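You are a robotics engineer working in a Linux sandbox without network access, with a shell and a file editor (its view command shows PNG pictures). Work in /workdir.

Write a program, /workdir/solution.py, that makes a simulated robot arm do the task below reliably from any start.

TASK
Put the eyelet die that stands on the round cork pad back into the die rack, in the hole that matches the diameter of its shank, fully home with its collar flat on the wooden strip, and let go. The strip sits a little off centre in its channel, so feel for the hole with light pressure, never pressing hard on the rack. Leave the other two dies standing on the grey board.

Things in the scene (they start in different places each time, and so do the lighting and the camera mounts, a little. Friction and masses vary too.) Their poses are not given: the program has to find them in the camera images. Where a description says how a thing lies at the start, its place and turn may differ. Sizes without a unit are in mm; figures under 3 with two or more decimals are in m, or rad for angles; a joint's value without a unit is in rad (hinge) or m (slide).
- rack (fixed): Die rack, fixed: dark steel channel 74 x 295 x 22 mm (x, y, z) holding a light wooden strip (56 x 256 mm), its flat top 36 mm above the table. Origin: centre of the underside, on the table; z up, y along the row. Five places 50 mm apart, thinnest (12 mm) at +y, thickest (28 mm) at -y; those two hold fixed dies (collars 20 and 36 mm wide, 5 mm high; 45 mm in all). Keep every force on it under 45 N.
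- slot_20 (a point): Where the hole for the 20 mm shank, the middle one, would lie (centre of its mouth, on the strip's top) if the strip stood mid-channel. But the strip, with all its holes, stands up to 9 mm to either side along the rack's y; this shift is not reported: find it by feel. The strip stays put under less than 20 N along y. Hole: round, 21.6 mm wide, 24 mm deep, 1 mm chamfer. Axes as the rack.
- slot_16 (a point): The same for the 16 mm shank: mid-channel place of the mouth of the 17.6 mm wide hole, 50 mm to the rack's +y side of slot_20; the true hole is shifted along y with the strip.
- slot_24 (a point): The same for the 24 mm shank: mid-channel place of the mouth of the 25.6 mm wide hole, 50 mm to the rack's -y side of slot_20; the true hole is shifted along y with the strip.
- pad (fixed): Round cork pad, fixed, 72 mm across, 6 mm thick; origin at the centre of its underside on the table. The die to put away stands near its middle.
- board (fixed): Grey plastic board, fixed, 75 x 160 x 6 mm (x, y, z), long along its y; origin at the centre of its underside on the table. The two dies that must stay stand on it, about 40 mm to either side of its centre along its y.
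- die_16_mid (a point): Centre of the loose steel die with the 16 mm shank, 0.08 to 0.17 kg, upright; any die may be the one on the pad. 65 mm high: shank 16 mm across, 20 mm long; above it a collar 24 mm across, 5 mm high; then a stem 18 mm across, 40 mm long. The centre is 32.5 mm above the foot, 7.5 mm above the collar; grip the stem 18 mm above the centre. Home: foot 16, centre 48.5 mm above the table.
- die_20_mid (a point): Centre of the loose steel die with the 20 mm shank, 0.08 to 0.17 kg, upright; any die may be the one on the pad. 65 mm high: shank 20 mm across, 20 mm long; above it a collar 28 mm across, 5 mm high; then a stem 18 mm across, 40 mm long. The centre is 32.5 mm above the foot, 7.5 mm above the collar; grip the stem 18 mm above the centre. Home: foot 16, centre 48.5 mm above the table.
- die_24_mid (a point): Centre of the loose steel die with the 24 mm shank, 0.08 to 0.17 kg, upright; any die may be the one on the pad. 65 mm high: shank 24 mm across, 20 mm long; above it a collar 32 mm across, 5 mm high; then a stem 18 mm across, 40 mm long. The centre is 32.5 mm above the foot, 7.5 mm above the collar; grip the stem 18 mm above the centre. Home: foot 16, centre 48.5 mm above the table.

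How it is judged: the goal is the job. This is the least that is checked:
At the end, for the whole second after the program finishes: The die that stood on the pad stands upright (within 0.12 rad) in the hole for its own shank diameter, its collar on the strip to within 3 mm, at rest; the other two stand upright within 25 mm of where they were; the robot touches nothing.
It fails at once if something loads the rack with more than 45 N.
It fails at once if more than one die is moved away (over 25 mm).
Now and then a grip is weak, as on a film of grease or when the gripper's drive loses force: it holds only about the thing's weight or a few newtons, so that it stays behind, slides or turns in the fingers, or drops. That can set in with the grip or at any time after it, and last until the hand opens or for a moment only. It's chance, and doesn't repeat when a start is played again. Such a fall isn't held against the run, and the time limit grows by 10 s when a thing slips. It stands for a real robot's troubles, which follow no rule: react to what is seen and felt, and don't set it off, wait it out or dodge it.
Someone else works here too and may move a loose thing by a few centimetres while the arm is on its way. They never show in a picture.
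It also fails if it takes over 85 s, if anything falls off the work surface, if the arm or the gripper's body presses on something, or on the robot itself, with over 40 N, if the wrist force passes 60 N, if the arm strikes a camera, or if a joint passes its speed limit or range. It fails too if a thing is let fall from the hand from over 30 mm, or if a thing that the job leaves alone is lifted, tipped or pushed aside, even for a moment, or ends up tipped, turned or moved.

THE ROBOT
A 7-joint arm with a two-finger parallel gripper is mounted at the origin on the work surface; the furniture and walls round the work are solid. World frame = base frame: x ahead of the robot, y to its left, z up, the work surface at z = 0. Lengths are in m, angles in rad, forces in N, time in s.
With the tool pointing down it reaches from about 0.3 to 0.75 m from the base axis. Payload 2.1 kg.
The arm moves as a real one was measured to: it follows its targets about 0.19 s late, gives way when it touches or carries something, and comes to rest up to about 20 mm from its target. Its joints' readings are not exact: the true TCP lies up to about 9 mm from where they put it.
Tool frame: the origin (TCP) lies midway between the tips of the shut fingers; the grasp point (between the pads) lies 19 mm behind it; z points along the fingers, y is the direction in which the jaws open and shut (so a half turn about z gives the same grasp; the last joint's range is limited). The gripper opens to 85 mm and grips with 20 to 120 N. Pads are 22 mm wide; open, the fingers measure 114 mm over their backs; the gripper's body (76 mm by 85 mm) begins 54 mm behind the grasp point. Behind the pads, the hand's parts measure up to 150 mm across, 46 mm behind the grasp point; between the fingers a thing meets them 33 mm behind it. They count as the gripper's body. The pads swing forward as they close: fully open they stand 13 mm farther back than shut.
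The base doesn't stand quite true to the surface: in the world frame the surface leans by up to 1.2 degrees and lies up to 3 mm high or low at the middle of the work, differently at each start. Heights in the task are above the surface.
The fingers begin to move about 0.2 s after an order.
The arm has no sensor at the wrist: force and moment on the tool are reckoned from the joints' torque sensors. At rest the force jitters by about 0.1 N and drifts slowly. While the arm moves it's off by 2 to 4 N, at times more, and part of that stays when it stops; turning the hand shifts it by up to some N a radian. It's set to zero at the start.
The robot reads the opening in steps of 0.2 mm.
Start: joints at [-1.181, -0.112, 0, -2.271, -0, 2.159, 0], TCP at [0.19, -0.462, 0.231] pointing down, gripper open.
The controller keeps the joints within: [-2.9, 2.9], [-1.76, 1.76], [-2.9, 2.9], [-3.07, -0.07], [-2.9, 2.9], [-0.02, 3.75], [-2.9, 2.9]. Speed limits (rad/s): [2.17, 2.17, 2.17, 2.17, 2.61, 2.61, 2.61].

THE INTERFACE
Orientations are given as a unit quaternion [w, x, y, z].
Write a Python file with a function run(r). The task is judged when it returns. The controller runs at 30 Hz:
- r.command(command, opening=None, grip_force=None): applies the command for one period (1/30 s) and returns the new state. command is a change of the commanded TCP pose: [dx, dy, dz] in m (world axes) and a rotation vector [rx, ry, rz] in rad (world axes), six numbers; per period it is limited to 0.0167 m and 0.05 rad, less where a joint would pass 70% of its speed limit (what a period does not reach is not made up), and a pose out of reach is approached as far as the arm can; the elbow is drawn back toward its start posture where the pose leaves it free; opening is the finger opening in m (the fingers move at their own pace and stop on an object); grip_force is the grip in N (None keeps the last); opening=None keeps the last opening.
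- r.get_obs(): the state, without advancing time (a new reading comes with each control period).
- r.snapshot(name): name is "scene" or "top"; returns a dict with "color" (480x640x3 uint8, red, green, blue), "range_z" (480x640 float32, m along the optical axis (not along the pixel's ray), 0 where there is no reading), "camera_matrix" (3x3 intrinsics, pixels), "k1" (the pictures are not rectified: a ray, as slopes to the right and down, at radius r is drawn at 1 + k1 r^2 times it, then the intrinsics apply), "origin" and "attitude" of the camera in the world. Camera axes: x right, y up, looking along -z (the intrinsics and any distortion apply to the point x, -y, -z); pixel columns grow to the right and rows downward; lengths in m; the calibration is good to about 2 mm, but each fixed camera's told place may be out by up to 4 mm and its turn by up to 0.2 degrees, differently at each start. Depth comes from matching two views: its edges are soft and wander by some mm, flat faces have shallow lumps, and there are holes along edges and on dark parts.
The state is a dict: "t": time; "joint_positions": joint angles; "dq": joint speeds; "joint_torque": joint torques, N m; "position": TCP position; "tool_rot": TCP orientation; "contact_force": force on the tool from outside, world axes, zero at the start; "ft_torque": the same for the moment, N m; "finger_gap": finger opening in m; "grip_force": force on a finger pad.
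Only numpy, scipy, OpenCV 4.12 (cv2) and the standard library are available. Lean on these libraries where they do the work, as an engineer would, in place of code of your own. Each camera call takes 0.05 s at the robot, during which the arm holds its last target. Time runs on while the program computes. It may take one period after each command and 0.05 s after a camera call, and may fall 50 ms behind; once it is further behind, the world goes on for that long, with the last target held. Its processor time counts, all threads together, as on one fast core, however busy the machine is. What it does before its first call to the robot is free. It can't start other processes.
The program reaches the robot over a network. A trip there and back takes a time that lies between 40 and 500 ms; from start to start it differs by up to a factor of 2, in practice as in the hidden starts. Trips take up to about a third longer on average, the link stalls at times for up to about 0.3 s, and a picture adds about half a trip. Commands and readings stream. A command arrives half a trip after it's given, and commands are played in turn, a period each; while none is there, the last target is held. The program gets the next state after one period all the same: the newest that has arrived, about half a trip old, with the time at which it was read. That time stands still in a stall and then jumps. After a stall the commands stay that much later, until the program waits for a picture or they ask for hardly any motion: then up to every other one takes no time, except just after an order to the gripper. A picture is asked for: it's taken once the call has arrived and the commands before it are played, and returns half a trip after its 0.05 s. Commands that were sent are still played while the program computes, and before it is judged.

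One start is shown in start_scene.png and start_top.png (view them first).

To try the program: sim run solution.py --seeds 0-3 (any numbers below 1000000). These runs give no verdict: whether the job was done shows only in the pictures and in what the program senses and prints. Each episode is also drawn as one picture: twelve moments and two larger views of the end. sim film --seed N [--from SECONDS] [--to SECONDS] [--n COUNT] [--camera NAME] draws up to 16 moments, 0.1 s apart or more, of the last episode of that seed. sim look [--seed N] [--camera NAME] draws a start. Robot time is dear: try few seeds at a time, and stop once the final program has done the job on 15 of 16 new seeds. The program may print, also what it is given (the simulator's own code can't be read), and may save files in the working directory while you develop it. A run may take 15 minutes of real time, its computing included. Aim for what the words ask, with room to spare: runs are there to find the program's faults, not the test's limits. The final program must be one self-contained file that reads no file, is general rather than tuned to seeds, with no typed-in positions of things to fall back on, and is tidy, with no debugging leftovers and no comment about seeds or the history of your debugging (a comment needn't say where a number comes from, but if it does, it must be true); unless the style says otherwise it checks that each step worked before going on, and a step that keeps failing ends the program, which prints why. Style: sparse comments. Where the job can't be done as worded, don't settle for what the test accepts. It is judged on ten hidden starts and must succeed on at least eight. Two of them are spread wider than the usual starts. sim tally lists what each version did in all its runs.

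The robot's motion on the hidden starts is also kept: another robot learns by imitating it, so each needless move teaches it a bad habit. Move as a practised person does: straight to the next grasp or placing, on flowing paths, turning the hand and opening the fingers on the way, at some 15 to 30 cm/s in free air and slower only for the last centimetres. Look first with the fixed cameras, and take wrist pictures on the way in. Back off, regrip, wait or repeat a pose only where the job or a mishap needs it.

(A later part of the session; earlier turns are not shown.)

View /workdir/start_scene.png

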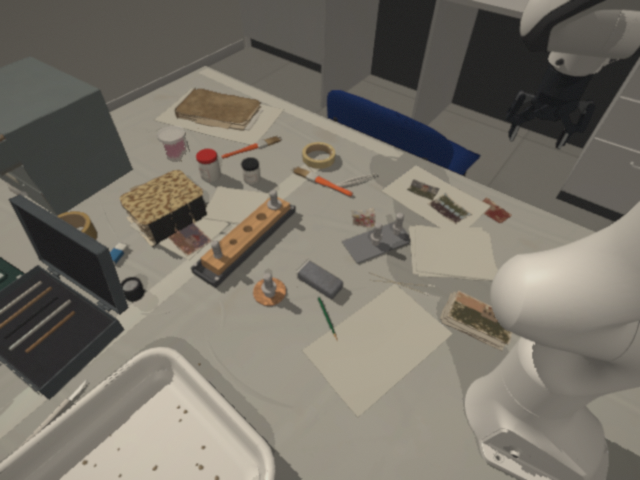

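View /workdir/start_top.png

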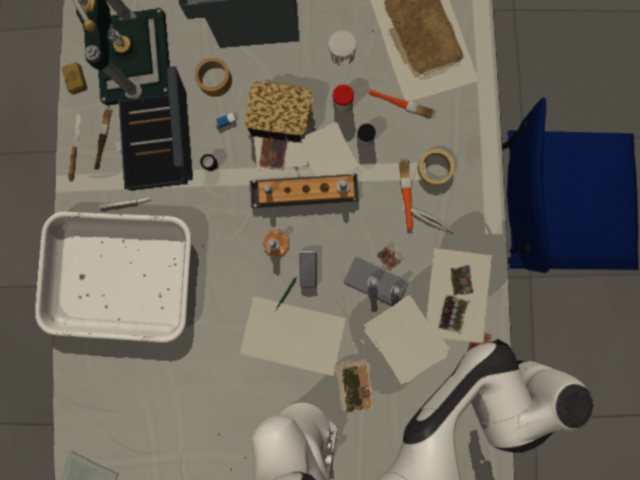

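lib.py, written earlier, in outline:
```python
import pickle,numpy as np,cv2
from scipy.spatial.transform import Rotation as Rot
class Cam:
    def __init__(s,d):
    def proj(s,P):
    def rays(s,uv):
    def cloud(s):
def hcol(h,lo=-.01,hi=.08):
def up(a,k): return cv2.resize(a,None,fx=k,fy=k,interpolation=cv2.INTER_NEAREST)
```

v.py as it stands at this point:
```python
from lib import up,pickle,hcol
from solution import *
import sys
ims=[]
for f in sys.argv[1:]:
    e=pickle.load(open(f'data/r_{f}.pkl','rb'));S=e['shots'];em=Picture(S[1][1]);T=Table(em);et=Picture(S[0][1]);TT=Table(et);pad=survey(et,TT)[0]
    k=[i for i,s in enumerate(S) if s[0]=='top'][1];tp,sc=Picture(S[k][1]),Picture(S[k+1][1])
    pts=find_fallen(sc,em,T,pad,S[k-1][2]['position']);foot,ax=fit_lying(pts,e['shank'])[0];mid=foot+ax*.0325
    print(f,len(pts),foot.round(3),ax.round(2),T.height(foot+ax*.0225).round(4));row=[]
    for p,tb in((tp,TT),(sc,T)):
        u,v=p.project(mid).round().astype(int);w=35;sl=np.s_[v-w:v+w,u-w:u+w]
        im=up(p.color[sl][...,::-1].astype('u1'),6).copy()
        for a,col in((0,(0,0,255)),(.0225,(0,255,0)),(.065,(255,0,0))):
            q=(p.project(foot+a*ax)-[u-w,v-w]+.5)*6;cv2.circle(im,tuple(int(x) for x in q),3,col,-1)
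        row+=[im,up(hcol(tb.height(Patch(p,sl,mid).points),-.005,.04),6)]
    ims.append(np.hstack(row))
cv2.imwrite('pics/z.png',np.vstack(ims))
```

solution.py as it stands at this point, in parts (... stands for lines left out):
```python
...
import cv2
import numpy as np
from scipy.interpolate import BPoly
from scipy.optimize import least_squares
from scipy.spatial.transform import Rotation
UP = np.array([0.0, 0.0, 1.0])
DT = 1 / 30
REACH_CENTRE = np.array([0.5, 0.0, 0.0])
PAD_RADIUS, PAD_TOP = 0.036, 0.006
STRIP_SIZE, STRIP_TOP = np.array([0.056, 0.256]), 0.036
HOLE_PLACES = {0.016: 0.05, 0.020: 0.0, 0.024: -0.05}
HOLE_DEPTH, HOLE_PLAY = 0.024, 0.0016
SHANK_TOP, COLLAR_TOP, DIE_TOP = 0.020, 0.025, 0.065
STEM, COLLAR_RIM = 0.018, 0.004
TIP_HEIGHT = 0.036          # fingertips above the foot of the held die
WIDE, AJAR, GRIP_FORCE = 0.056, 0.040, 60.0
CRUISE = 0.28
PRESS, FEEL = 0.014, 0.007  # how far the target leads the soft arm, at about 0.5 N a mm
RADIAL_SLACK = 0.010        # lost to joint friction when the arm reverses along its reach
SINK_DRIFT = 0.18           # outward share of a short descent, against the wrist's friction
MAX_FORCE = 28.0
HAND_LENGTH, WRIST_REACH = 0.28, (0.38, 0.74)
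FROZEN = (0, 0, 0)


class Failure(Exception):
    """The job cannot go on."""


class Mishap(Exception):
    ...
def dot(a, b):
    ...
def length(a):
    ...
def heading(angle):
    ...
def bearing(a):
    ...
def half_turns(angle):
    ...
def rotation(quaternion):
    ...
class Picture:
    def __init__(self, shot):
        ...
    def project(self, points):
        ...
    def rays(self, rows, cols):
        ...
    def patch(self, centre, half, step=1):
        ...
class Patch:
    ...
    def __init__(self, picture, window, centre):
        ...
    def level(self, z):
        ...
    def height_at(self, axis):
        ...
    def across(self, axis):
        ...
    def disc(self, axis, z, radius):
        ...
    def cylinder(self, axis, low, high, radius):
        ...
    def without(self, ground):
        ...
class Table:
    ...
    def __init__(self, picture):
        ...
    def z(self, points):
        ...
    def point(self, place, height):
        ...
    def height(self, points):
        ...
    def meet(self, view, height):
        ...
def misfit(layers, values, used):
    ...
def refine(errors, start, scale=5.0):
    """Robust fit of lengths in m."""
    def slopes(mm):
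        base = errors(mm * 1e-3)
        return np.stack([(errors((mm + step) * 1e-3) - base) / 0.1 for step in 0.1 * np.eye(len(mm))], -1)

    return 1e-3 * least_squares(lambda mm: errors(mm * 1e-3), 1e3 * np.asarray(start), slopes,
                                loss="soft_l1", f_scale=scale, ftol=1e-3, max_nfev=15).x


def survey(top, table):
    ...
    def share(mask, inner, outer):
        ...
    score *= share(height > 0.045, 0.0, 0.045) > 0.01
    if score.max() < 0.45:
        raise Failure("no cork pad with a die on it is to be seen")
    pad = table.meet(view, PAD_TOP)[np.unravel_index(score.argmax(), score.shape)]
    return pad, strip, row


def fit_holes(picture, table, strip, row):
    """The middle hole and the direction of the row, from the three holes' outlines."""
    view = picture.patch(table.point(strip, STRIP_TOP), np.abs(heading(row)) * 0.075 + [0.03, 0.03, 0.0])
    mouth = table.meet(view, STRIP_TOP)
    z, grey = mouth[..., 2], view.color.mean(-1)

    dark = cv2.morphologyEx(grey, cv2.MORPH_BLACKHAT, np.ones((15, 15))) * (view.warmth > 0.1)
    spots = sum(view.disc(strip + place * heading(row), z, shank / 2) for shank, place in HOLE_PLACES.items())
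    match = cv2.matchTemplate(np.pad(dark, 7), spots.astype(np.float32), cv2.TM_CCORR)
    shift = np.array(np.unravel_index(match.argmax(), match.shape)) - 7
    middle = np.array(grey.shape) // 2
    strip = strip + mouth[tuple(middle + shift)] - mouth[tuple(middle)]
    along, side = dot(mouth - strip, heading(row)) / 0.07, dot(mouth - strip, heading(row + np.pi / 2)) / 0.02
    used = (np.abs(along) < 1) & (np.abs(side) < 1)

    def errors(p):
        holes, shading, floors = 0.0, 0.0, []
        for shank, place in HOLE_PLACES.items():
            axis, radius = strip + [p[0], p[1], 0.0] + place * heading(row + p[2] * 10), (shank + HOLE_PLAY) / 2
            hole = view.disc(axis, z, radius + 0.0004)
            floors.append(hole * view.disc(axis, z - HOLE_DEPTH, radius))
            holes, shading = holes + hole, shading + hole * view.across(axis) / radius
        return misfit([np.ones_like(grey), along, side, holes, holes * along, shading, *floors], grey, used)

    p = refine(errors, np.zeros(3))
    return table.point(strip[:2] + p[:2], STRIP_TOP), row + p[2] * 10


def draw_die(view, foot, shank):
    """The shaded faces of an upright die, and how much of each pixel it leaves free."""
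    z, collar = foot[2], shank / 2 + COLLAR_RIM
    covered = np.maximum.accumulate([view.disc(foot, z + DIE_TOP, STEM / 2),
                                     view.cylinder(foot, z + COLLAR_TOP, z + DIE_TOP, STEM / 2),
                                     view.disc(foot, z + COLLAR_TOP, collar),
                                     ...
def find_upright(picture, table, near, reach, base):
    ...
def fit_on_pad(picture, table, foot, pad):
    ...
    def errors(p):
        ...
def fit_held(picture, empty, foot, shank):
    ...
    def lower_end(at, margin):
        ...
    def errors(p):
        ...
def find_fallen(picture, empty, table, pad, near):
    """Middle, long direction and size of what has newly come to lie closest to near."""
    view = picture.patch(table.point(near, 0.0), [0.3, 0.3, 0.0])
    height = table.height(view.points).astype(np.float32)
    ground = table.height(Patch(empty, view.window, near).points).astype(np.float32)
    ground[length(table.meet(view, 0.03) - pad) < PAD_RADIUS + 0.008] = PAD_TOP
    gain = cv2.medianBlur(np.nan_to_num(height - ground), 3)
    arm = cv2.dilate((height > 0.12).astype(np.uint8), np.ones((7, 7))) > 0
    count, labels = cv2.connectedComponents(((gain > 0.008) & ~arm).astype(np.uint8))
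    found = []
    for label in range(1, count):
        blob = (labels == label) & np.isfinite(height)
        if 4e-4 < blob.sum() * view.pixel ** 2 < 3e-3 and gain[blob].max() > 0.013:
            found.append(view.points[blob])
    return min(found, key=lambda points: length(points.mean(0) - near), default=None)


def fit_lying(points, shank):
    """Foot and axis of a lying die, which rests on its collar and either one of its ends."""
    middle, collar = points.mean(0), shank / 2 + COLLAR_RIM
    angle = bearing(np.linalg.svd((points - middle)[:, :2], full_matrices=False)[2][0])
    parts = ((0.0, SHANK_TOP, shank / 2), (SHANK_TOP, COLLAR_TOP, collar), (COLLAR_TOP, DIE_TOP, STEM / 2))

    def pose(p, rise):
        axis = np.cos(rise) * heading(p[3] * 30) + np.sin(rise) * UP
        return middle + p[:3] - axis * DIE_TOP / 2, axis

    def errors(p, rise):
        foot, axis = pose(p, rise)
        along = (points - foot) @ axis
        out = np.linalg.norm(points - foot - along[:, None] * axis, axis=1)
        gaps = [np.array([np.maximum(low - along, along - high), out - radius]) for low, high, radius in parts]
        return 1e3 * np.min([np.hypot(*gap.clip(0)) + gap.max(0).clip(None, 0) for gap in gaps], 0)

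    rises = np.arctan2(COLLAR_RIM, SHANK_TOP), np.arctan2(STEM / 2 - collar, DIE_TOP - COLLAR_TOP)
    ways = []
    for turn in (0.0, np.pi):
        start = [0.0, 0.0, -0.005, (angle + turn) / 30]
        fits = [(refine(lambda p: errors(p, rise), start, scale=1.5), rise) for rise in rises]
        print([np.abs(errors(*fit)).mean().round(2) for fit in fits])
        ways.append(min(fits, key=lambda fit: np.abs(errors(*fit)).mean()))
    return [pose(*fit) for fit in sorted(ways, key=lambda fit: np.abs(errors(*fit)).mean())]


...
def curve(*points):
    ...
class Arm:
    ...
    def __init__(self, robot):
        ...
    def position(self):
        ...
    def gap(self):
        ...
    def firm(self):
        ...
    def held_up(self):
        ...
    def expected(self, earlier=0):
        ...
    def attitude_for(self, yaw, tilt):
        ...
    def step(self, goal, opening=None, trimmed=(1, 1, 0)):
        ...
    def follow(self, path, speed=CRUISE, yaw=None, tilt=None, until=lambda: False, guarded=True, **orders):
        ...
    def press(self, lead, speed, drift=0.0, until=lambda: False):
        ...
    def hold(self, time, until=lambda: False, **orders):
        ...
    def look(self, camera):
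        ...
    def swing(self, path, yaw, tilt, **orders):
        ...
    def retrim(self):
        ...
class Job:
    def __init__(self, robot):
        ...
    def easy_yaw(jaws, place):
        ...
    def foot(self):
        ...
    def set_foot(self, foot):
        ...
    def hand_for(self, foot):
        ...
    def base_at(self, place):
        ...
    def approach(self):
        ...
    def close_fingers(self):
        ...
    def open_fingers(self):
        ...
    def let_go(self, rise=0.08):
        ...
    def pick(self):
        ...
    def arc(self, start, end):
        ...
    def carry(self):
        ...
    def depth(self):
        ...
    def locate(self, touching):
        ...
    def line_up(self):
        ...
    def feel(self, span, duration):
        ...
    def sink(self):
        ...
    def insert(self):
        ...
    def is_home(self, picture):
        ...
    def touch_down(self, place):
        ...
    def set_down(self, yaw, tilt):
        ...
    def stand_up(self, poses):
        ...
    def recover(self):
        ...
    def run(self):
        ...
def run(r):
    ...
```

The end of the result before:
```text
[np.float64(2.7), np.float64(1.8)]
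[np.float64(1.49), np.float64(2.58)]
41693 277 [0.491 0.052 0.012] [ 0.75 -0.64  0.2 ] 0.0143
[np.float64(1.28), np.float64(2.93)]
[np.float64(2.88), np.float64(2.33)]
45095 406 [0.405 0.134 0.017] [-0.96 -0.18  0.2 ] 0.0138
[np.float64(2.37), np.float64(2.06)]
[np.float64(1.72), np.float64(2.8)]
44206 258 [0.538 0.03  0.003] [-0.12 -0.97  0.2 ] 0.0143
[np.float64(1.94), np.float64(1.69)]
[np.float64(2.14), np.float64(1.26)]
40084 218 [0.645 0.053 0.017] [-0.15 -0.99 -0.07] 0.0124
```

```bash
cd /workdir; sed -i '/print(\[np.abs(errors/d' solution.py; cat solution.py wrap.py drop.py > x.py; sim run x.py --seeds 20,21,22,24 | grep -v 'printed\|drawn'
```

```text
seed 20: ran (52.64 s, 0.35 s of it while the program computed)
  peaks (forces smoothed over 0.04 s; joint_speed as a share of its limit): {'wrist_N': 8.58, 'joint_speed': 0.56}
    shank seen as 20.2 mm: going for the 20 mm hole
      approach t=4.4 lag=15 gap=55.9 gf=0 
      pick     t=6.7 lag=15 gap=16.3 gf=59 foot-hole [-261.5  206.2  -36.1] grip [-1.7 -0.3 34.9]
    the die slipped out of the fingers
      let_go   t=9.5 lag=15 gap=39.9 gf=0 
    the die has fallen over: standing it up
      let_go   t=33.7 lag=15 gap=39.9 gf=0 
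      set_down t=39.0 lag=15 gap=39.9 gf=0 
      stand_up t=39.0 lag=15 gap=39.9 gf=0 
      recover  t=39.0 lag=15 gap=39.9 gf=0 
    the die has moved 14 mm
      approach t=40.0 lag=15 gap=55.9 gf=0 
      pick     t=42.5 lag=15 gap=16.5 gf=60 foot-hole [-271.7  214.7  -36.3] grip [-1.8  0.4 36.5]
      carry    t=45.2 lag=15 gap=16.5 gf=60 foot-hole [-6.3 -1.1 20.8] grip [-1.8  0.4 36.5]
      locate   t=45.7 lag=15 gap=16.5 gf=60 foot-hole [-6.3 -0.1 14.3] grip [-6.1  2.3 37.5]
      line_up  t=47.1 lag=15 gap=16.5 gf=60 foot-hole [-0.4 -0.7  6.4] grip [-6.1  2.3 37.5]
      sink     t=49.2 lag=15 gap=16.5 gf=59 foot-hole [ -1.8   1.1 -19.2] grip [-6.1  2.3 37.5]
      let_go   t=50.7 lag=15 gap=39.9 gf=0 
    the die is home
      key 41693
seed 21: ran (47.7 s, 0.32 s of it while the program computed)
  peaks (forces smoothed over 0.04 s; joint_speed as a share of its limit): {'wrist_N': 20.54, 'joint_speed': 0.35}
    shank seen as 24.4 mm: going for the 24 mm hole
      approach t=4.3 lag=13 gap=55.9 gf=0 
      pick     t=6.4 lag=13 gap=16.3 gf=59 foot-hole [-78.2 126.4 -29.7] grip [-2.5  1.1 33.3]
    the die slipped out of the fingers
      let_go   t=9.1 lag=13 gap=39.9 gf=0 
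    the die has fallen over: standing it up
      let_go   t=31.0 lag=12 gap=39.9 gf=0 
      set_down t=35.5 lag=12 gap=39.9 gf=0 
      stand_up t=35.5 lag=12 gap=39.9 gf=0 
      recover  t=35.5 lag=12 gap=39.9 gf=0 
      approach t=36.3 lag=12 gap=55.9 gf=0 
      pick     t=38.4 lag=12 gap=16.3 gf=59 foot-hole [-86.6 120.9 -29.5] grip [-1.1 -0.4 35.5]
      carry    t=40.4 lag=12 gap=16.3 gf=59 foot-hole [-6.4 -4.  18.3] grip [-1.1 -0.4 35.5]
      locate   t=40.7 lag=12 gap=16.3 gf=59 foot-hole [-9.4  0.5 17.3] grip [-7.4  1.2 36.7]
      line_up  t=42.2 lag=12 gap=16.3 gf=59 foot-hole [-0.1  0.9  6.1] grip [-7.4  1.2 36.7]
      sink     t=44.5 lag=12 gap=16.3 gf=59 foot-hole [  2.5   0.  -20.7] grip [-7.4  1.2 36.7]
      let_go   t=45.9 lag=12 gap=39.9 gf=0 
    the die is home
      key 45095
seed 22: ran (53.82 s, 0.38 s of it while the program computed)
  peaks (forces smoothed over 0.04 s; joint_speed as a share of its limit): {'wrist_N': 8.78, 'joint_speed': 0.55}
    shank seen as 24.4 mm: going for the 24 mm hole
      approach t=4.7 lag=15 gap=55.9 gf=0 
      pick     t=7.3 lag=15 gap=16.5 gf=59 foot-hole [-154.6  299.9  -30.3] grip [-4.1  2.2 38.5]
    the die slipped out of the fingers
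      let_go   t=10.6 lag=15 gap=39.9 gf=0 
    the die has fallen over: standing it up
      let_go   t=36.1 lag=15 gap=39.9 gf=0 
      set_down t=39.7 lag=15 gap=39.9 gf=0 
      stand_up t=39.7 lag=15 gap=39.9 gf=0 
      recover  t=39.7 lag=15 gap=39.9 gf=0 
    the die has moved 13 mm
      approach t=40.6 lag=15 gap=55.9 gf=0 
      pick     t=43.0 lag=15 gap=16.5 gf=59 foot-hole [-166.2  298.8  -30.1] grip [-2.6 -0.5 39.5]
      carry    t=45.7 lag=15 gap=16.5 gf=58 foot-hole [-6.5 -4.7 18.9] grip [-2.6 -0.5 39.5]
      locate   t=46.2 lag=15 gap=16.5 gf=58 foot-hole [-7.9 -0.6 16.5] grip [-5.9  2.9 40.5]
      line_up  t=48.1 lag=15 gap=16.5 gf=58 foot-hole [0.5 1.2 5.1] grip [-5.9  2.9 40.5]
      sink     t=50.4 lag=15 gap=16.5 gf=59 foot-hole [ -0.8   0.9 -19.5] grip [-5.9  2.9 40.5]
      let_go   t=51.9 lag=15 gap=39.9 gf=0 
    the die is home
      key 44206
seed 24: ran (56.85 s, 0.37 s of it while the program computed)
  peaks (forces smoothed over 0.04 s; joint_speed as a share of its limit): {'wrist_N': 11.69, 'joint_speed': 0.59}
    shank seen as 24.2 mm: going for the 24 mm hole
      approach t=4.7 lag=14 gap=55.9 gf=0 
      pick     t=6.9 lag=14 gap=16.5 gf=59 foot-hole [-111.6  260.1  -28.3] grip [-0.9  0.6 33.1]
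    the die slipped out of the fingers
      let_go   t=9.6 lag=14 gap=39.9 gf=0 
    the die has fallen over: standing it up
      let_go   t=35.0 lag=14 gap=39.9 gf=0 
      set_down t=38.6 lag=14 gap=39.9 gf=0 
      stand_up t=38.6 lag=14 gap=39.9 gf=0 
      recover  t=38.6 lag=14 gap=39.9 gf=0 
      approach t=39.6 lag=14 gap=55.9 gf=0 
      pick     t=41.8 lag=14 gap=16.5 gf=58 foot-hole [-114.5  268.   -28.2] grip [ 0.7 -1.7 35.6]
    the grip is weak: gripping again
      carry    t=46.1 lag=14 gap=16.5 gf=58 foot-hole [-4.9 -2.3 25. ] grip [-0.2 -1.4 35.9]
      locate   t=46.7 lag=14 gap=16.5 gf=58 foot-hole [-5.   5.2 18.3] grip [-5.8 -1.7 37.3]
      line_up  t=48.6 lag=14 gap=16.5 gf=58 foot-hole [0.8 1.  5. ] grip [-5.8 -1.7 37.3]
      sink     t=50.3 lag=14 gap=16.5 gf=59 foot-hole [ 0.1  1.2 -2.1] grip [-5.8 -1.7 37.3]
    feeling for the hole
      feel     t=52.4 lag=14 gap=16.5 gf=59 foot-hole [-0.   1.6 -6.5] grip [-8.2 -1.5 35.2]
      sink     t=53.5 lag=14 gap=16.5 gf=59 foot-hole [ -0.1   2.6 -19.8] grip [-8.2 -1.5 35.2]
      let_go   t=55.0 lag=14 gap=39.9 gf=0 
    the die is home
      key 40936
4 run
```

View /workdir/pics/film_48_21.png

```bash
cd /workdir; ls -t pics | head -5; sim tally | tail -5; sed -n '/^# ---.*the job/,$p' solution.py
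```

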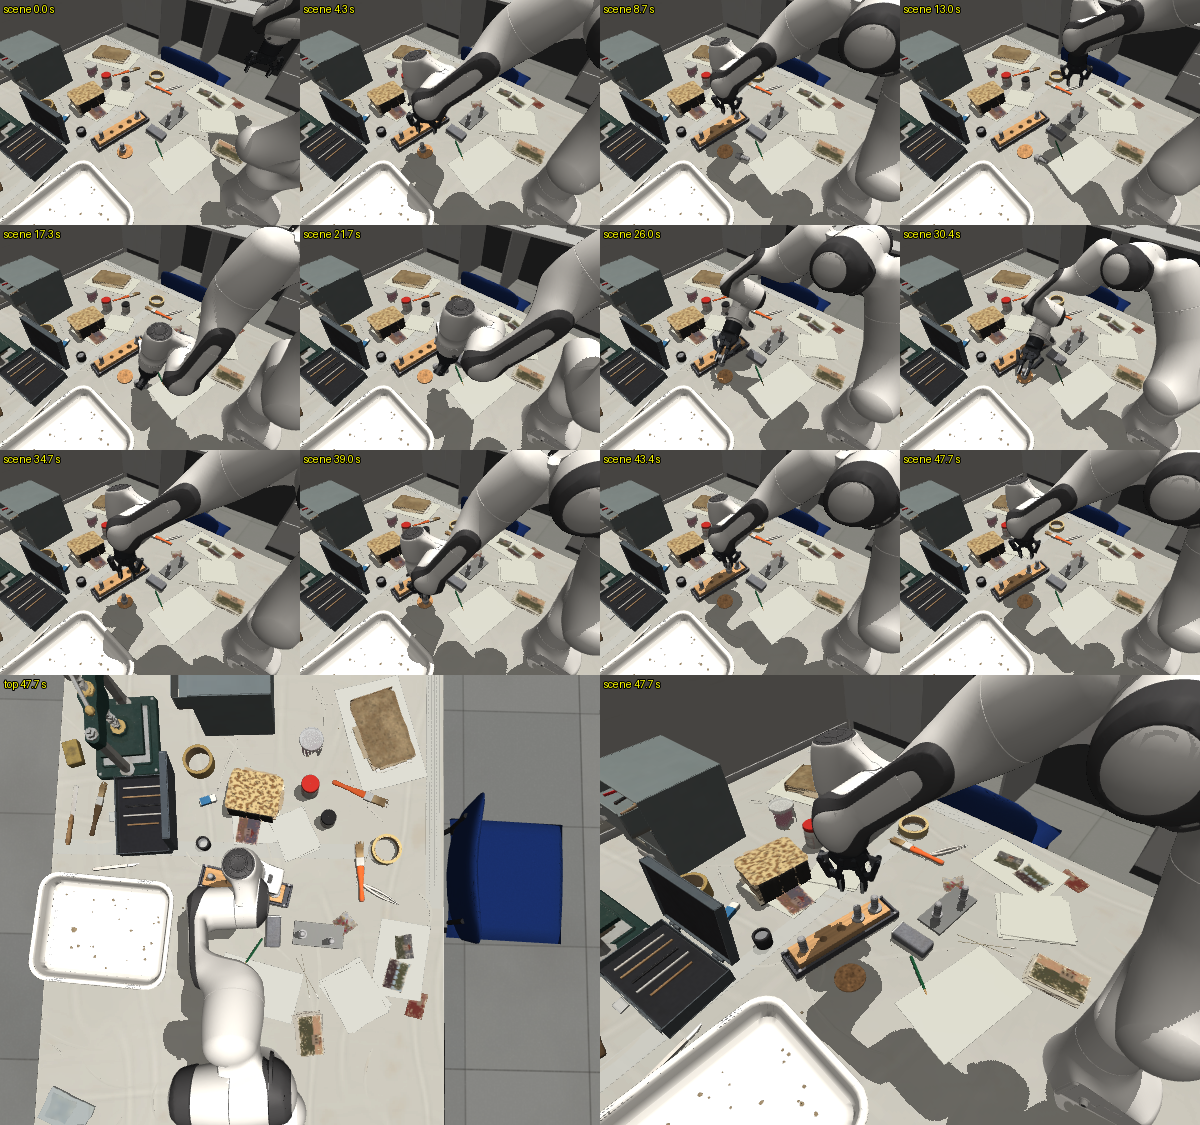

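```text
film_48_24.png
film_48_22.png
film_48_21.png
film_48_20.png
z.png
version 5, x.py: 8 runs, on seeds 2-9; peak wrist force 8 N, highest fall 0 mm, largest shift of a thing to be left alone 0 mm
version 6, x.py: 8 runs, on seeds 8-15; peak wrist force 12 N, highest fall 0 mm, largest shift of a thing to be left alone 0 mm
version 7, x.py: 4 runs, on seeds 20-23; peak wrist force 60 N, highest fall 53 mm, largest shift of a thing to be left alone 0 mm
version 8, x.py: 4 runs, on seeds 20-22,24; peak wrist force 20 N, highest fall 62 mm, largest shift of a thing to be left alone 0 mm
The program as it stands hasn't run.
# ---------------------------------------------------------------- the job

class Job:
    def __init__(self, robot):
        self.arm = Arm(robot)
        self.top, self.scene = self.arm.look("top"), self.arm.look("scene")
        self.top_table, self.table = Table(self.top), Table(self.scene)
        self.arm.lean = self.table.lean
        self.pad, strip, row = survey(self.top, self.top_table)
        self.strip, self.row = fit_holes(self.scene, self.table, strip, row)

        fits = []
        for picture, table in ((self.scene, self.table), (self.top, self.top_table)):
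            foot = find_upright(picture, table, self.pad, 0.05, PAD_TOP)
            if foot is None:
                raise Failure("the die on the pad is not to be seen")
            fits.append(fit_on_pad(picture, table, foot, self.pad))
        (self.die, width), (from_top, top_width) = fits
        self.pad = self.table.point(self.pad + self.die - from_top, PAD_TOP)
        self.to_arm = 0.4 * (from_top - self.die)
        width = 0.65 * width + 0.35 * top_width
        self.shank = min(HOLE_PLACES, key=lambda shank: abs(shank - width))
        self.hole = self.table.point(self.strip + HOLE_PLACES[self.shank] * heading(self.row), STRIP_TOP)
        print(f"shank seen as {width * 1e3:.1f} mm: going for the {self.shank * 1e3:.0f} mm hole")

        # The jaws lie across the camera's view, but clear of the fixed dies in the row.
        skew = half_turns(bearing(self.hole - self.scene.origin) - self.row)
        jaws = self.row + np.pi / 2 + np.clip(skew, -np.pi / 4, np.pi / 4)
        self.yaw = self.easy_yaw(jaws, self.hole)
        things = self.top.patch(REACH_CENTRE, [0.36, 0.48, 0.0], step=2).points.reshape(-1, 3)
        self.things = things[(length(things - from_top) > 0.03) & (things[:, 2] > 0.012) & (things[:, 2] < 0.16)]
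        self.grip = self.sight = None

    @staticmethod
    def easy_yaw(jaws, place):
        """Of the two turns of the hand that give these jaws, the one nearer the last joint's middle."""
        middle = bearing(place) + np.pi / 2
        return middle + half_turns(jaws - middle)

    def foot(self):
        return self.arm.position + rotation(self.arm.state["tool_rot"]).apply(self.grip)

    def set_foot(self, foot):
        self.grip = rotation(self.arm.state["tool_rot"]).inv().apply(foot - self.arm.position)

    def hand_for(self, foot):
        return foot + self.arm.position - self.foot()

    def base_at(self, place):
        """Height of what a die at this place would stand on."""
        offset = place - self.strip
        if (np.abs([dot(offset, heading(self.row + np.pi / 2)), dot(offset, heading(self.row))]) < STRIP_SIZE / 2).all():
            return STRIP_TOP
        return PAD_TOP if length(place - self.pad) < PAD_RADIUS else 0.0

    def approach(self):
        """Stop just short of the die, where the wrist does not hide it, and see where it is now."""
        arm = self.arm
        for back, up in ((0.035, 0.11), (0.09, 0.15)):
            stop = self.die + up * UP - back * heading(bearing(self.die) + np.pi / 2)
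            high = max(arm.goal[2], stop[2])
            arm.follow(curve(arm.goal, np.r_[(0.6 * stop + 0.4 * arm.goal)[:2], high], stop), yaw=self.yaw, tilt=0.0, opening=WIDE)
            picture = arm.look("scene")
            foot = find_upright(picture, self.table, self.die, 0.07, self.table.height(self.die))
            if foot is None:
                continue
            if length(foot - self.die) > 0.007:
                print(f"the die has moved {length(foot - self.die) * 1e3:.0f} mm")
                self.die = self.table.point(foot, self.base_at(foot))
                if length(foot - self.pad) < PAD_RADIUS - 0.008:
                    self.die = fit_on_pad(picture, self.table, self.die, self.pad)[0]
            return
        raise Mishap("the die does not stand where it did")

    def close_fingers(self):
        arm = self.arm
        arm.hold(1.6, lambda: arm.firm or arm.gap < STEM / 2, opening=0.0, trimmed=FROZEN)
        arm.hold(0.1, trimmed=FROZEN)
        arm.holding = STEM - 0.005 < arm.gap < STEM + 0.003
        return arm.holding

    def open_fingers(self):
        """Take the pressure off and open."""
        arm = self.arm
        arm.holding = False
        opening = max(AJAR, min(arm.gap + 0.01, WIDE))
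        for goal in np.linspace(arm.goal, np.r_[arm.goal[:2], max(arm.goal[2], arm.position[2] - 0.002)], 6):
            arm.step(goal, opening=opening, trimmed=FROZEN)
        if not arm.hold(2.0, lambda: arm.gap > opening - 0.008, trimmed=FROZEN):
            raise Failure("the fingers do not open")

    def let_go(self, rise=0.08):
        arm = self.arm
        self.open_fingers()
        back, inward = arm.attitude.apply([0.0, 0.0, -rise]), -0.8 * RADIAL_SLACK * heading(bearing(arm.goal))
        arm.follow(curve(arm.goal, arm.goal + inward + 0.2 * back, arm.goal + inward + back), speed=0.18,
                   guarded=False, trimmed=FROZEN)

    def pick(self):
        arm = self.arm
        grasp = self.die + self.to_arm + TIP_HEIGHT * UP
        above = np.r_[grasp[:2], arm.goal[2] - 0.01]
        arm.follow(curve(arm.goal, above, above, grasp + 0.03 * UP, grasp), speed=0.16)
        arm.hold(arm.lag * DT + 0.2, lambda: length(arm.position - grasp) < 0.003 and arm.position[2] - grasp[2] < 0.004)
        if arm.position[2] - grasp[2] > 0.012:
            raise Mishap("the fingers met something on the way down")
        if not self.close_fingers():
            raise Mishap(f"the fingers closed to {arm.gap * 1e3:.0f} mm, not on the stem")
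        self.set_foot(self.die)

    def arc(self, start, end):
        """A path for the die's foot that rises and comes down upright and clears what lies between."""
        for z in max(start[2], end[2]) + np.arange(0.02, 0.2, 0.005):
            first, last = np.r_[start[:2], z], np.r_[end[:2], z]
            path = curve(start, first, first, first, last, last, end)
            way = path[(length(path - start) > 0.02) & (length(path - end) > 0.02)][::3, None]
            if not ((length(self.things - way) < 0.032) & (self.things[:, 2] > way[..., 2] - 0.022)).any():
                break
        return path

    def carry(self):
        """Bring the die to just above its hole, a little short, so that the arm need not turn back."""
        arm = self.arm
        grasp = arm.goal
        for _ in range(3):
            path = self.arc(self.die, self.hole + 0.021 * UP - 0.005 * heading(bearing(self.hole))) + grasp - self.die
            if not arm.follow(path, speed=0.24, trimmed=FROZEN, until=lambda: not arm.firm and arm.goal[2] < grasp[2] + 0.02):
                arm.hold(0.3, trimmed=FROZEN)
                return
            print("the grip is weak: gripping again")
            arm.follow(curve(arm.goal, grasp), speed=0.08)
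            self.open_fingers()
            if not self.close_fingers():
                raise Mishap("the die is no longer between the fingers")
            self.set_foot(self.die)
        raise Failure("the grip stays weak")

    def depth(self):
        return self.hole[2] - self.foot()[2]

    def locate(self, touching):
        """Measure the held die's foot. The picture gives a line of sight; touch or the grasp give the place on it."""
        depth = self.depth()
        picture = self.arm.look("scene")
        if touching and self.depth() > depth + 0.002:
            return
        foot = self.table.point(self.foot(), STRIP_TOP) if touching else self.foot()
        seen = fit_held(picture, self.scene, foot, self.shank)
        if seen is None:
            print("the held die is not to be seen: going by feel")
            self.sight = UP
            self.set_foot(foot)
            return
        self.sight = (seen - picture.origin) / (seen - picture.origin)[2]
        if not touching:
            axes = np.array([heading(self.yaw), heading(self.yaw + np.pi / 2), UP])
            steady, slid = [0.005, 0.002, 0.001], [0.005, 0.002, 0.02]
            for spread in (slid,) if self.arm.slackened else (steady, slid):
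                offset, ray = axes @ (seen - foot) / spread, axes @ self.sight / spread
                along = -(offset @ ray) / (ray @ ray)
                if np.linalg.norm((offset + along * ray)[1:]) < 4:
                    break
            seen = seen + along * self.sight
        self.set_foot(seen)

    def line_up(self):
        """Bring the foot on to the hole's axis, just above the mouth."""
        arm = self.arm
        arm.retrim()
        spot = self.hole + 0.005 * UP
        arm.follow(curve(arm.goal, self.hand_for(spot)), speed=0.06)
        for _ in range(arm.lag + 30):
            arm.step(self.hand_for(spot), trimmed=(1, 1, self.depth() < -0.002))
            if length(self.foot() - self.hole) < 0.0009 and self.depth() > -0.008:
                break

    def feel(self, span, duration):
        """Sweep the foot lightly from side to side, creeping across the hole, until it drops in.

        Returns whether the die moved at all; one that cannot be moved is in the hole already.
        """
        arm = self.arm
        outward, sideways = heading(bearing(self.hole)), heading(bearing(self.hole) + np.pi / 2)
        level, track = arm.position[2], [self.foot() - self.hole]
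        centre = arm.position - dot(track[0], sideways) * sideways
        way = -1 if dot(track[0], outward) > span / 2 else 1
        creep, sweep, period, moved = 0.001 if way > 0 else -RADIAL_SLACK, 0.005, 1.1, False
        for time in np.arange(0.0, duration, DT):
            if way * dot(track[-1], outward) > span - 0.0005:
                way = -way
                creep += way * RADIAL_SLACK
            creep = np.clip(creep + (0.002 if way > 0 else -0.004) * DT, -0.028, 0.02)
            if time > period:
                swept = np.ptp(dot(np.array(track[-round(period / DT):]), sideways))
                sweep = np.clip(sweep + (2 * span + 0.001 - swept) * (0.5 if moved else 0.9) * DT, 0.003, 0.016)
            goal = centre + creep * outward + sweep * np.sin(time * 2 * np.pi / period) * sideways
            move = np.r_[goal[:2], level - FEEL] - arm.goal
            arm.step(arm.goal + move * min(1.0, 0.1 * DT / (np.linalg.norm(move) + 1e-12)), trimmed=FROZEN)
            track.append(self.foot() - self.hole)
            moved = np.ptp(track, axis=0).max() > 0.0024
            if arm.position[2] < level - 0.0025:
                break
        arm.follow(curve(arm.goal, np.r_[arm.position[:2], arm.goal[2]]), speed=0.08, trimmed=FROZEN)
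        return moved

    def sink(self):
        """Lower the die lightly and, once it has entered, on to its collar. Returns whether it is home."""
        arm = self.arm
        if self.depth() < 0.004:
            arm.press(FEEL, 0.015, SINK_DRIFT, until=lambda: self.depth() >= 0.004)
        if self.depth() >= 0.004:
            arm.press(PRESS, 0.04, until=lambda: self.depth() > SHANK_TOP - 0.002 and arm.held_up > 0.005)
        return self.depth() > SHANK_TOP - 0.004

    def insert(self):
        self.locate(touching=False)
        self.line_up()
        if self.sink():
            return
        print("feeling for the hole")
        if self.depth() < 0.008 and not self.arm.slackened:
            self.set_foot(self.foot() + self.depth() * self.sight)
        for span, duration in ((0.002, 4.5), (0.0025, 6.0), (0.006, 12.0)):
            if not self.feel(span, duration) or self.sink():
                return
            self.locate(touching=True)
        raise Mishap("the die does not go into its hole")

    def is_home(self, picture):
        points = picture.patch(self.hole + 0.04 * UP, [0.02, 0.02, 0.04]).points
        heights = points[length(points - self.hole) < 0.013][:, 2] - self.hole[2]
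        heights = heights[(heights > 0.01) & (heights < DIE_TOP + 0.005)]
        return len(heights) > 20 and abs(np.percentile(heights, 90) - (DIE_TOP - SHANK_TOP)) < 0.007

    def touch_down(self, place):
        """Come down from above to a place whose height is only roughly known, and rest on it."""
        arm = self.arm
        arm.follow(curve(arm.goal, place + 0.018 * UP), speed=0.12)
        arm.hold(arm.lag * DT + 0.3, trimmed=(1, 1, 1))
        arm.press(PRESS, 0.03)

    def set_down(self, yaw, tilt):
        """Stand the held die on the pad, with the hand turned as given."""
        arm = self.arm
        end = self.pad - arm.attitude_for(yaw, tilt).apply(self.grip)
        arm.follow(curve(arm.goal, np.r_[arm.goal[:2], 0.15]), speed=0.2, guarded=False)
        arm.swing(curve(arm.goal, np.r_[end[:2], 0.15]), yaw, tilt)
        self.touch_down(end)
        self.die = self.table.point(self.foot(), PAD_TOP)
        self.let_go(0.05)
        arm.follow(curve(arm.goal, np.r_[arm.goal[:2], 0.14]))
        arm.swing(curve(arm.goal, np.r_[arm.goal[:2], 0.16]), self.yaw, 0.0)

    def stand_up(self, poses):
        """Take a lying die by its stem with the hand leaning over its top, and swing it upright."""
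        arm = self.arm
        for foot, axis in poses:
            yaw = self.easy_yaw(bearing(axis) + np.pi / 2, foot)
            side = np.sign(dot(axis, heading(yaw + np.pi / 2)))
            grasp = foot + (TIP_HEIGHT + 0.006) * axis + self.to_arm
            for tilt in np.radians([35, 30, 25, 20, 15, 10]):
                if WRIST_REACH[0] < length(grasp + HAND_LENGTH * np.sin(tilt) * axis) < WRIST_REACH[1]:
                    break
            arm.swing(curve(arm.goal, np.r_[grasp[:2], 0.14]), yaw, side * tilt, opening=AJAR + 0.004)
            self.touch_down(grasp - 0.008 * UP)
            arm.follow(curve(arm.goal, np.r_[arm.goal[:2], arm.position[2] + 0.005]), trimmed=FROZEN)
            if self.close_fingers():
                self.set_foot(foot)
                self.set_down(bearing(self.pad) + (1 - side) * np.pi / 2, side * (tilt - np.arccos(axis[2])))
                return
            on_collar = arm.gap > STEM
            self.let_go(0.05)
            arm.follow(curve(arm.goal, np.r_[arm.goal[:2], 0.14]))
            if not on_collar:
                break
        raise Mishap("the lying die was not caught by its stem")

    def recover(self):
        """Get the die to stand in a known place again. Returns True if that place is its hole."""
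        arm = self.arm
        if arm.holding and arm.gap > STEM / 2:
            self.set_down(arm.yaw, arm.tilt)
            return False
        near = arm.position
        self.let_go(np.clip(0.14 - self.table.height(near), 0.0, 0.08))
        picture = arm.look("scene")
        if self.is_home(picture):
            return True
        if find_upright(picture, self.table, self.die, 0.05, self.table.height(self.die)) is not None:
            return False

        aside = 0.5 * heading(min(bearing(near), 0.1) - 0.45) + 0.22 * UP
        arm.swing(curve(arm.goal, np.r_[arm.goal[:2], aside[2]], aside), self.yaw, 0.0)
        scene = arm.look("scene")
        if self.is_home(scene):
            return True
        points = find_fallen(scene, self.scene, self.table, self.pad, near)
        if points is None:
            raise Failure("the die is nowhere to be seen")
        place = points.mean(0)
        foot = find_upright(scene, self.table, place, 0.03, self.base_at(place))
        if foot is None:
            print("the die has fallen over: standing it up")
            self.stand_up(fit_lying(points, self.shank))
        else:
            self.die = self.table.point(foot, self.base_at(foot))
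        return False

    def run(self):
        for attempt in range(4):
            try:
                if attempt and self.recover():
                    return
                self.approach()
                self.pick()
                self.carry()
                self.insert()
                self.let_go()
                if self.is_home(self.arm.look("scene")):
                    return
                raise Mishap("the die is not seen to be home")
            except Mishap as reason:
                print(reason)
        raise Failure("four attempts have gone wrong")


def run(r):
    try:
        Job(r).run()
        print("the die is home")
    except Failure as reason:
        print("stopped:", reason)
```

```bash
cd /workdir; cat > v.py <<'E'
from lib import D,pickle
from solution import *
import glob
S=[(d['s'][0][1],d['s'][1][1]) for d in D];H=[]
for f in sorted(glob.glob('data/r_*.pkl')):
    e=pickle.load(open(f,'rb'));p=Picture(e['shots'][-1][1]);h=e['hole']
    pts=p.patch(h+.04*UP,[.02,.02,.04]).points;z=pts[length(pts-h)<.013][:,2]-h[2];z=z[(z>.01)&(z<.07)]
    H.append((len(z),round(np.percentile(z,90)*1e3,1).item() if len(z) else None))
    if f[7:12] in('41693','45095','44206','40084','40936'):
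        S.append((e['shots'][0][1],e['shots'][1][1]));q=np.array([l[1]['joint_positions'] for l in e['log']]);F=np.array([np.linalg.norm(l[1]['contact_force']) for l in e['log']])
        o=e['log'][F.argmax()][1];print(f,q.min(0).round(1),q.max(0).round(1),F.max().round(),o['t'],o['finger_gap'])
print(H)
for a,b in S:
    t,sc=Picture(a),Picture(b);T,St=Table(t),Table(sc);pad,strip,row=survey(t,T);c,r=fit_holes(sc,St,strip,row)
    ends=[find_upright(sc,St,strip+k*heading(row),.025,.016) for k in(.1,-.1)]
    print(None if any(x is None for x in ends) else (((ends[0]+ends[1])/2-c)[:2]*1e3).round(1),end=' ')
E
python3 v.py
```

```text
data/r_40084.pkl [-1.2 -0.3 -0.3 -2.5 -0.2  2.1 -2.1] [ 0.1  0.7  0.5 -1.6  0.8  2.7  1.3] 26.0 51.1167 0.045888
data/r_40936.pkl [-1.2 -0.3 -0.1 -2.5 -0.2  1.9 -2.2] [ 0.2  0.7  0.5 -1.6  1.   2.7  1.1] 11.0 21.7417 0.043976
data/r_41693.pkl [-1.2 -0.5 -0.3 -2.9 -0.1  1.7 -2.6] [ 0.3  0.7  0.8 -1.6  1.   2.8  1.1] 13.0 19.6083 0.043976
data/r_44206.pkl [-1.2 -0.4 -0.2 -2.6 -0.2  1.9 -2.3] [ 0.3  0.6  0.6 -1.7  0.8  2.6  1.3] 15.0 50.175 0.016491000000000002
data/r_45095.pkl [-1.2 -0.4 -0.2 -2.8 -0.4  1.7 -0. ] [ 0.4  0.7  0.6 -2.   1.   3.1  1.4] 28.0 18.8083 0.043976
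[(117, 42.9), (129, 42.1), (76, 41.2), (138, 45.5), (0, None), (96, 42.4), (104, 44.2), (98, 41.1), (77, 40.1), (94, 42.2), (104, 42.0), (84, 40.8), (125, 44.4), (101, 43.4), (91, 42.8), (82, 41.8), (97, 42.1), (109, 43.4), (100, 42.8)]
[ 0.9 -2.6] [-0.2 -1.8] [ 1.1 -1.3] [ 1.1 -1.4] [ 0.4 -1.6] [ 1.1 -3. ] [ 0.5 -2.9] [ 0.2 -0.7] [ 2.5 -0.9] [ 0.9 -0.4] [ 1.6 -4.3] [ 0.4 -3.6] [ 0.2 -0.7] [ 2.7 -2.1] [-0.1 -0.9] [ 1. -1.] [ 2.6 -3.4] [ 0.6 -2.6] [ 2.1 -1.2] [ 0.9 -2.6] [ 0.8 -0.7]
```

```bash
cd /workdir; cat edh.py > ed.py; cat >> ed.py <<'E'
between("def fit_holes","    along, side = dot(mouth",'''def fit_holes(picture, table, strip, row):
    """The middle hole and the direction of the row: roughly from the fixed dies, finely from the holes' outlines."""
    ends = [find_upright(picture, table, strip + end * heading(row), 0.025, STRIP_TOP - SHANK_TOP) for end in (0.1, -0.1)]
    if any(end is None for end in ends):
        raise Failure("the rack's fixed dies are not to be seen")
    strip = table.point(np.mean(ends, 0), STRIP_TOP)
    view = picture.patch(strip, np.abs(heading(row)) * 0.075 + [0.03, 0.03, 0.0])
    mouth = table.meet(view, STRIP_TOP)
    z, grey = mouth[..., 2], view.color.mean(-1)
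''')
rep("dot(mouth - strip, heading(row + np.pi / 2)) / 0.02\n","dot(mouth - strip, heading(row + np.pi / 2)) / 0.019\n")
rep('''    p = refine(errors, np.zeros(3))
''','''    p = refine(errors, np.zeros(3))
    if length(p) > 0.0065 or abs(p[2] * 10) > 0.04:
        print("the holes do not show clearly: going by the fixed dies")
        return strip, row
''')
rep('''        return len(heights) > 20 and abs(np.percentile(heights, 90) - (DIE_TOP - SHANK_TOP)) < 0.007''',
'''        return len(heights) > 20 and -0.009 < np.percentile(heights, 90) - (DIE_TOP - SHANK_TOP) < 0.004''')
rep("        if self.depth() < 0.008 and not self.arm.slackened:\n","        # A stop at an unexpected height, not just in the chamfer, corrects the place on the line of sight.\n        if not -0.001 < self.depth() < 0.003 and self.depth() < 0.008:\n")
rep("place + 0.018 * UP), speed=0.12)","place + 0.022 * UP), speed=0.1)")
rep("arm.press(PRESS, 0.03)","arm.press(PRESS, 0.02)")
rep("self.set_down(bearing(self.pad) + (1 - side) * np.pi / 2, side * (tilt - np.arccos(axis[2])))",
    "sideways = bearing(self.pad) - 0.2 + (1 - side) * np.pi / 2\n                self.set_down(sideways, side * (tilt - np.arccos(axis[2])))")
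rep('''        self.top, self.scene = self.arm.look("top"), self.arm.look("scene")
        self.top_table, self.table = Table(self.top), Table(self.scene)''','''        top, self.scene = self.arm.look("top"), self.arm.look("scene")
        top_table, self.table = Table(top), Table(self.scene)''')
s=s.replace("self.top_table","top_table").replace("self.top","top")
rep('"""Middle, long direction and size of what has newly come to lie closest to near."""','"""Points on the die-sized thing closest to near that the first picture does not show."""')
rep('''"""Foot and axis of a lying die, which rests on its collar and either one of its ends."""''','''"""Foot and axis of a die that lies on its collar and one end: both ways round, the likelier first."""''')
rep('"""Robust fit of lengths in m."""','"""Robust fit of parameters that are good to about a thousandth."""')
rep("HAND_LENGTH, WRIST_REACH = 0.28, (0.38, 0.74)\nFROZEN = (0, 0, 0)\n","HAND_LENGTH, WRIST_REACH = 0.28, (0.38, 0.74)\nFROZEN = (0, 0, 0)          # no axis is trimmed\n")
rep('''            arm.follow(curve(arm.goal, np.r_[(0.6 * stop + 0.4 * arm.goal)[:2], high], stop), yaw=self.yaw, tilt=0.0, opening=WIDE)
''','''            path = curve(arm.goal, np.r_[(0.6 * stop + 0.4 * arm.goal)[:2], high], stop)
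            arm.follow(path, yaw=self.yaw, tilt=0.0, opening=WIDE)
''')
rep("        self.to_arm = 0.4 * (from_top - self.die)\n","        self.to_arm = 0.4 * (from_top - self.die)  # for grasping, both cameras have a say\n")
open('solution.py','w').write(s)
E
cp solution.py prev.py; python3 ed.py; cat > v.py <<'E'
from lib import D,pickle
from solution import *
import prev
for d in D:
    t,sc=Picture(d['s'][0][1]),Picture(d['s'][1][1]);T,St=Table(t),Table(sc);pad,strip,row=survey(t,T);c,r=fit_holes(sc,St,strip,row);c2,r2=prev.fit_holes(sc,St,strip,row)
    print(((c-c2)[:2]*1e3).round(1),end=' ')
E
python3 v.py; awk 'length>125' solution.py
cat > off.py <<'E'

_init=Job.__init__
def init(s,r):
    _init(s,r);k=int(s.scene.origin[0]*1e5);d=(0.003+0.001*(k%4))*heading(k*1.7);s.hole=s.hole+d;print('  injected',(d*1e3).round(1))
Job.__init__=init
E
cat solution.py wrap.py off.py > x.py; sim run x.py --seeds 30-34 | grep -v 'printed\|drawn\|approach\|pick\|carry'
```

```text
[-0. -0.] [0. 0.] [ 0.  -0.1] [-0.  0.] [ 0. -0.] [-0.1 -0.1] [-0.1 -0. ] [-0.  -0.1] [-0.1 -0. ] [0. 0.] [ 0.1 -0. ] [-0.2 -0. ] [-0.1 -0.1] [-0.1  0. ] [-0.1  0. ] [ 0. -0.]             if not arm.follow(path, speed=0.24, trimmed=FROZEN, until=lambda: not arm.firm and arm.goal[2] < grasp[2] + 0.02):
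seed 30: ran (41.25 s, 0.28 s of it while the program computed)
  peaks (forces smoothed over 0.04 s; joint_speed as a share of its limit): {'wrist_N': 11.67, 'joint_speed': 0.32}
    shank seen as 24.0 mm: going for the 24 mm hole
      injected [-3.5 -4.8  0. ]
      locate   t=8.8 lag=12 gap=16.5 gf=58 foot-hole [-5.3 -2.3 17.4] grip [-3.4  0.5 31.7]
      line_up  t=10.0 lag=12 gap=16.5 gf=58 foot-hole [-0.7  0.3  6.6] grip [-3.4  0.5 31.7]
      sink     t=11.1 lag=12 gap=16.5 gf=59 foot-hole [ 1.5 -0.   0.9] grip [-3.4  0.5 31.7]
    feeling for the hole
      feel     t=16.0 lag=12 gap=16.5 gf=59 foot-hole [-2.3 -1.7  0.9] grip [-3.4  0.5 31.7]
      sink     t=16.5 lag=12 gap=16.5 gf=59 foot-hole [-2.3 -1.5  0.9] grip [-3.4  0.5 31.7]
      locate   t=16.8 lag=12 gap=16.5 gf=59 foot-hole [ 0.6 -1.7  0. ] grip [-1.1 -1.4 32.6]
      feel     t=23.2 lag=12 gap=16.5 gf=59 foot-hole [-2.7  3.2 -0. ] grip [-1.1 -1.4 32.6]
      sink     t=23.6 lag=12 gap=16.5 gf=59 foot-hole [-2.8  0.4 -0. ] grip [-1.1 -1.4 32.6]
      locate   t=23.9 lag=12 gap=16.5 gf=59 foot-hole [-2.6 -0.3 -0. ] grip [-1.  -1.6 32.6]
      feel     t=36.8 lag=12 gap=16.5 gf=59 foot-hole [ 4.9  4.6 -0.6] grip [-1.  -1.6 32.6]
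      sink     t=38.1 lag=12 gap=16.5 gf=59 foot-hole [  6.1   5.1 -19.9] grip [-1.  -1.6 32.6]
      let_go   t=39.5 lag=12 gap=39.9 gf=0 
    the die is home
      key 37473
seed 31: ran (34.51 s, 0.28 s of it while the program computed)
  peaks (forces smoothed over 0.04 s; joint_speed as a share of its limit): {'wrist_N': 5.03, 'joint_speed': 0.34}
    shank seen as 16.3 mm: going for the 16 mm hole
      injected [-3.9 -1.   0. ]
      locate   t=9.7 lag=15 gap=16.3 gf=59 foot-hole [-1.   1.  17.5] grip [-5.2  1.6 35.5]
      line_up  t=11.2 lag=15 gap=16.3 gf=59 foot-hole [-0.8 -0.1  7.1] grip [-5.2  1.6 35.5]
      sink     t=12.4 lag=15 gap=16.3 gf=59 foot-hole [1.  0.  1.5] grip [-5.2  1.6 35.5]
    feeling for the hole
      feel     t=17.3 lag=15 gap=16.3 gf=59 foot-hole [-2.2 -2.6 -0.1] grip [-3.7  1.2 37.1]
      sink     t=17.8 lag=15 gap=16.3 gf=59 foot-hole [-2.2 -1.6 -0.1] grip [-3.7  1.2 37.1]
      locate   t=18.3 lag=15 gap=16.3 gf=59 foot-hole [-1.  -3.4 -0.1] grip [-1.6  1.7 37.1]
      feel     t=24.7 lag=15 gap=16.3 gf=59 foot-hole [-3.8  2.9 -0.1] grip [-1.6  1.7 37.1]
      sink     t=25.2 lag=15 gap=16.3 gf=59 foot-hole [-3.7  0.3 -0.1] grip [-1.6  1.7 37.1]
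      locate   t=25.6 lag=15 gap=16.3 gf=59 foot-hole [-5.8  3.7 -0.1] grip [-5.6  0.8 37. ]
      feel     t=29.9 lag=15 gap=16.3 gf=59 foot-hole [ 4.2  3.4 -5.8] grip [-5.6  0.8 37. ]
      sink     t=31.1 lag=15 gap=16.3 gf=59 foot-hole [  4.1   3.4 -19.9] grip [-5.6  0.8 37. ]
      let_go   t=32.6 lag=15 gap=39.9 gf=0 
    the die is home
      key 36952
seed 32: ran (32.83 s, 0.26 s of it while the program computed)
  peaks (forces smoothed over 0.04 s; joint_speed as a share of its limit): {'wrist_N': 6.6, 'joint_speed': 0.28}
    shank seen as 19.9 mm: going for the 20 mm hole
      injected [-1.1  4.9  0. ]
      locate   t=9.4 lag=14 gap=16.5 gf=59 foot-hole [-5.1  1.  18. ] grip [-3.4  4.  36.1]
      line_up  t=10.8 lag=14 gap=16.5 gf=59 foot-hole [-0.7  0.4  6.9] grip [-3.4  4.  36.1]
      sink     t=12.1 lag=14 gap=16.5 gf=60 foot-hole [1.  0.1 0.3] grip [-3.4  4.  36.1]
    feeling for the hole
      feel     t=17.0 lag=14 gap=16.5 gf=60 foot-hole [-2.6 -1.3  0.2] grip [-3.4  4.  36.1]
      sink     t=17.5 lag=14 gap=16.5 gf=60 foot-hole [-2.4 -0.3  0.2] grip [-3.4  4.  36.1]
      locate   t=17.9 lag=14 gap=16.5 gf=60 foot-hole [ 0.2 -1.6 -0. ] grip [-0.8  2.8 36.4]
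      feel     t=24.3 lag=14 gap=16.5 gf=60 foot-hole [-2.1  4.  -0.1] grip [-0.8  2.8 36.4]
      sink     t=24.8 lag=14 gap=16.5 gf=60 foot-hole [-2.2  3.4 -0.1] grip [-0.8  2.8 36.4]
      locate   t=25.2 lag=14 gap=16.5 gf=60 foot-hole [-2.5  4.  -0.1] grip [-1.4  2.6 36.3]
      feel     t=28.1 lag=14 gap=16.5 gf=59 foot-hole [ 2.5 -3.8 -5.4] grip [-1.4  2.6 36.3]
      sink     t=29.6 lag=14 gap=16.5 gf=59 foot-hole [  2.   -4.7 -18.3] grip [-1.4  2.6 36.3]
      let_go   t=31.0 lag=14 gap=39.9 gf=0 
    the die is home
      key 40815
seed 33: ran (21.49 s, 0.19 s of it while the program computed)
  peaks (forces smoothed over 0.04 s; joint_speed as a share of its limit): {'wrist_N': 5.45, 'joint_speed': 0.33}
    shank seen as 19.6 mm: going for the 20 mm hole
      injected [-0.3 -5.   0. ]
      locate   t=9.8 lag=14 gap=16.5 gf=59 foot-hole [-9.3 -1.7 16.8] grip [-5.2  8.1 36.9]
      line_up  t=11.1 lag=14 gap=16.5 gf=59 foot-hole [-0.6 -0.5  6.1] grip [-5.2  8.1 36.9]
      sink     t=12.3 lag=14 gap=16.5 gf=59 foot-hole [1.6 0.2 0.8] grip [-5.2  8.1 36.9]
    feeling for the hole
      feel     t=16.5 lag=14 gap=16.5 gf=59 foot-hole [-2.1  6.1 -2.2] grip [-5.2  8.1 36.9]
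      sink     t=18.2 lag=14 gap=16.5 gf=60 foot-hole [ -2.3   6.2 -19.1] grip [-5.2  8.1 36.9]
      let_go   t=19.7 lag=14 gap=39.9 gf=0 
    the die is home
      key 44906
seed 34: ran (17.22 s, 0.29 s of it while the program computed)
  peaks (forces smoothed over 0.04 s; joint_speed as a share of its limit): {'wrist_N': 6.11, 'joint_speed': 0.28}
    shank seen as 20.2 mm: going for the 20 mm hole
      injected [-2.9 -0.9  0. ]
      locate   t=9.1 lag=14 gap=16.5 gf=59 foot-hole [-7.8 -2.  17.6] grip [-1.6  2.8 33.8]
      line_up  t=10.6 lag=14 gap=16.5 gf=59 foot-hole [-0.6 -0.6  6.7] grip [-1.6  2.8 33.8]
      sink     t=11.8 lag=14 gap=16.5 gf=59 foot-hole [ 1.  -0.9  0.7] grip [-1.6  2.8 33.8]
    feeling for the hole
      feel     t=12.6 lag=14 gap=16.5 gf=59 foot-hole [ 1.6  1.2 -4.7] grip [-1.6  2.8 33.8]
      sink     t=13.7 lag=14 gap=16.5 gf=59 foot-hole [  1.9  -0.2 -18.6] grip [-1.6  2.8 33.8]
      let_go   t=15.2 lag=14 gap=39.9 gf=0 
    the die is home
      key 43558
5 run
```

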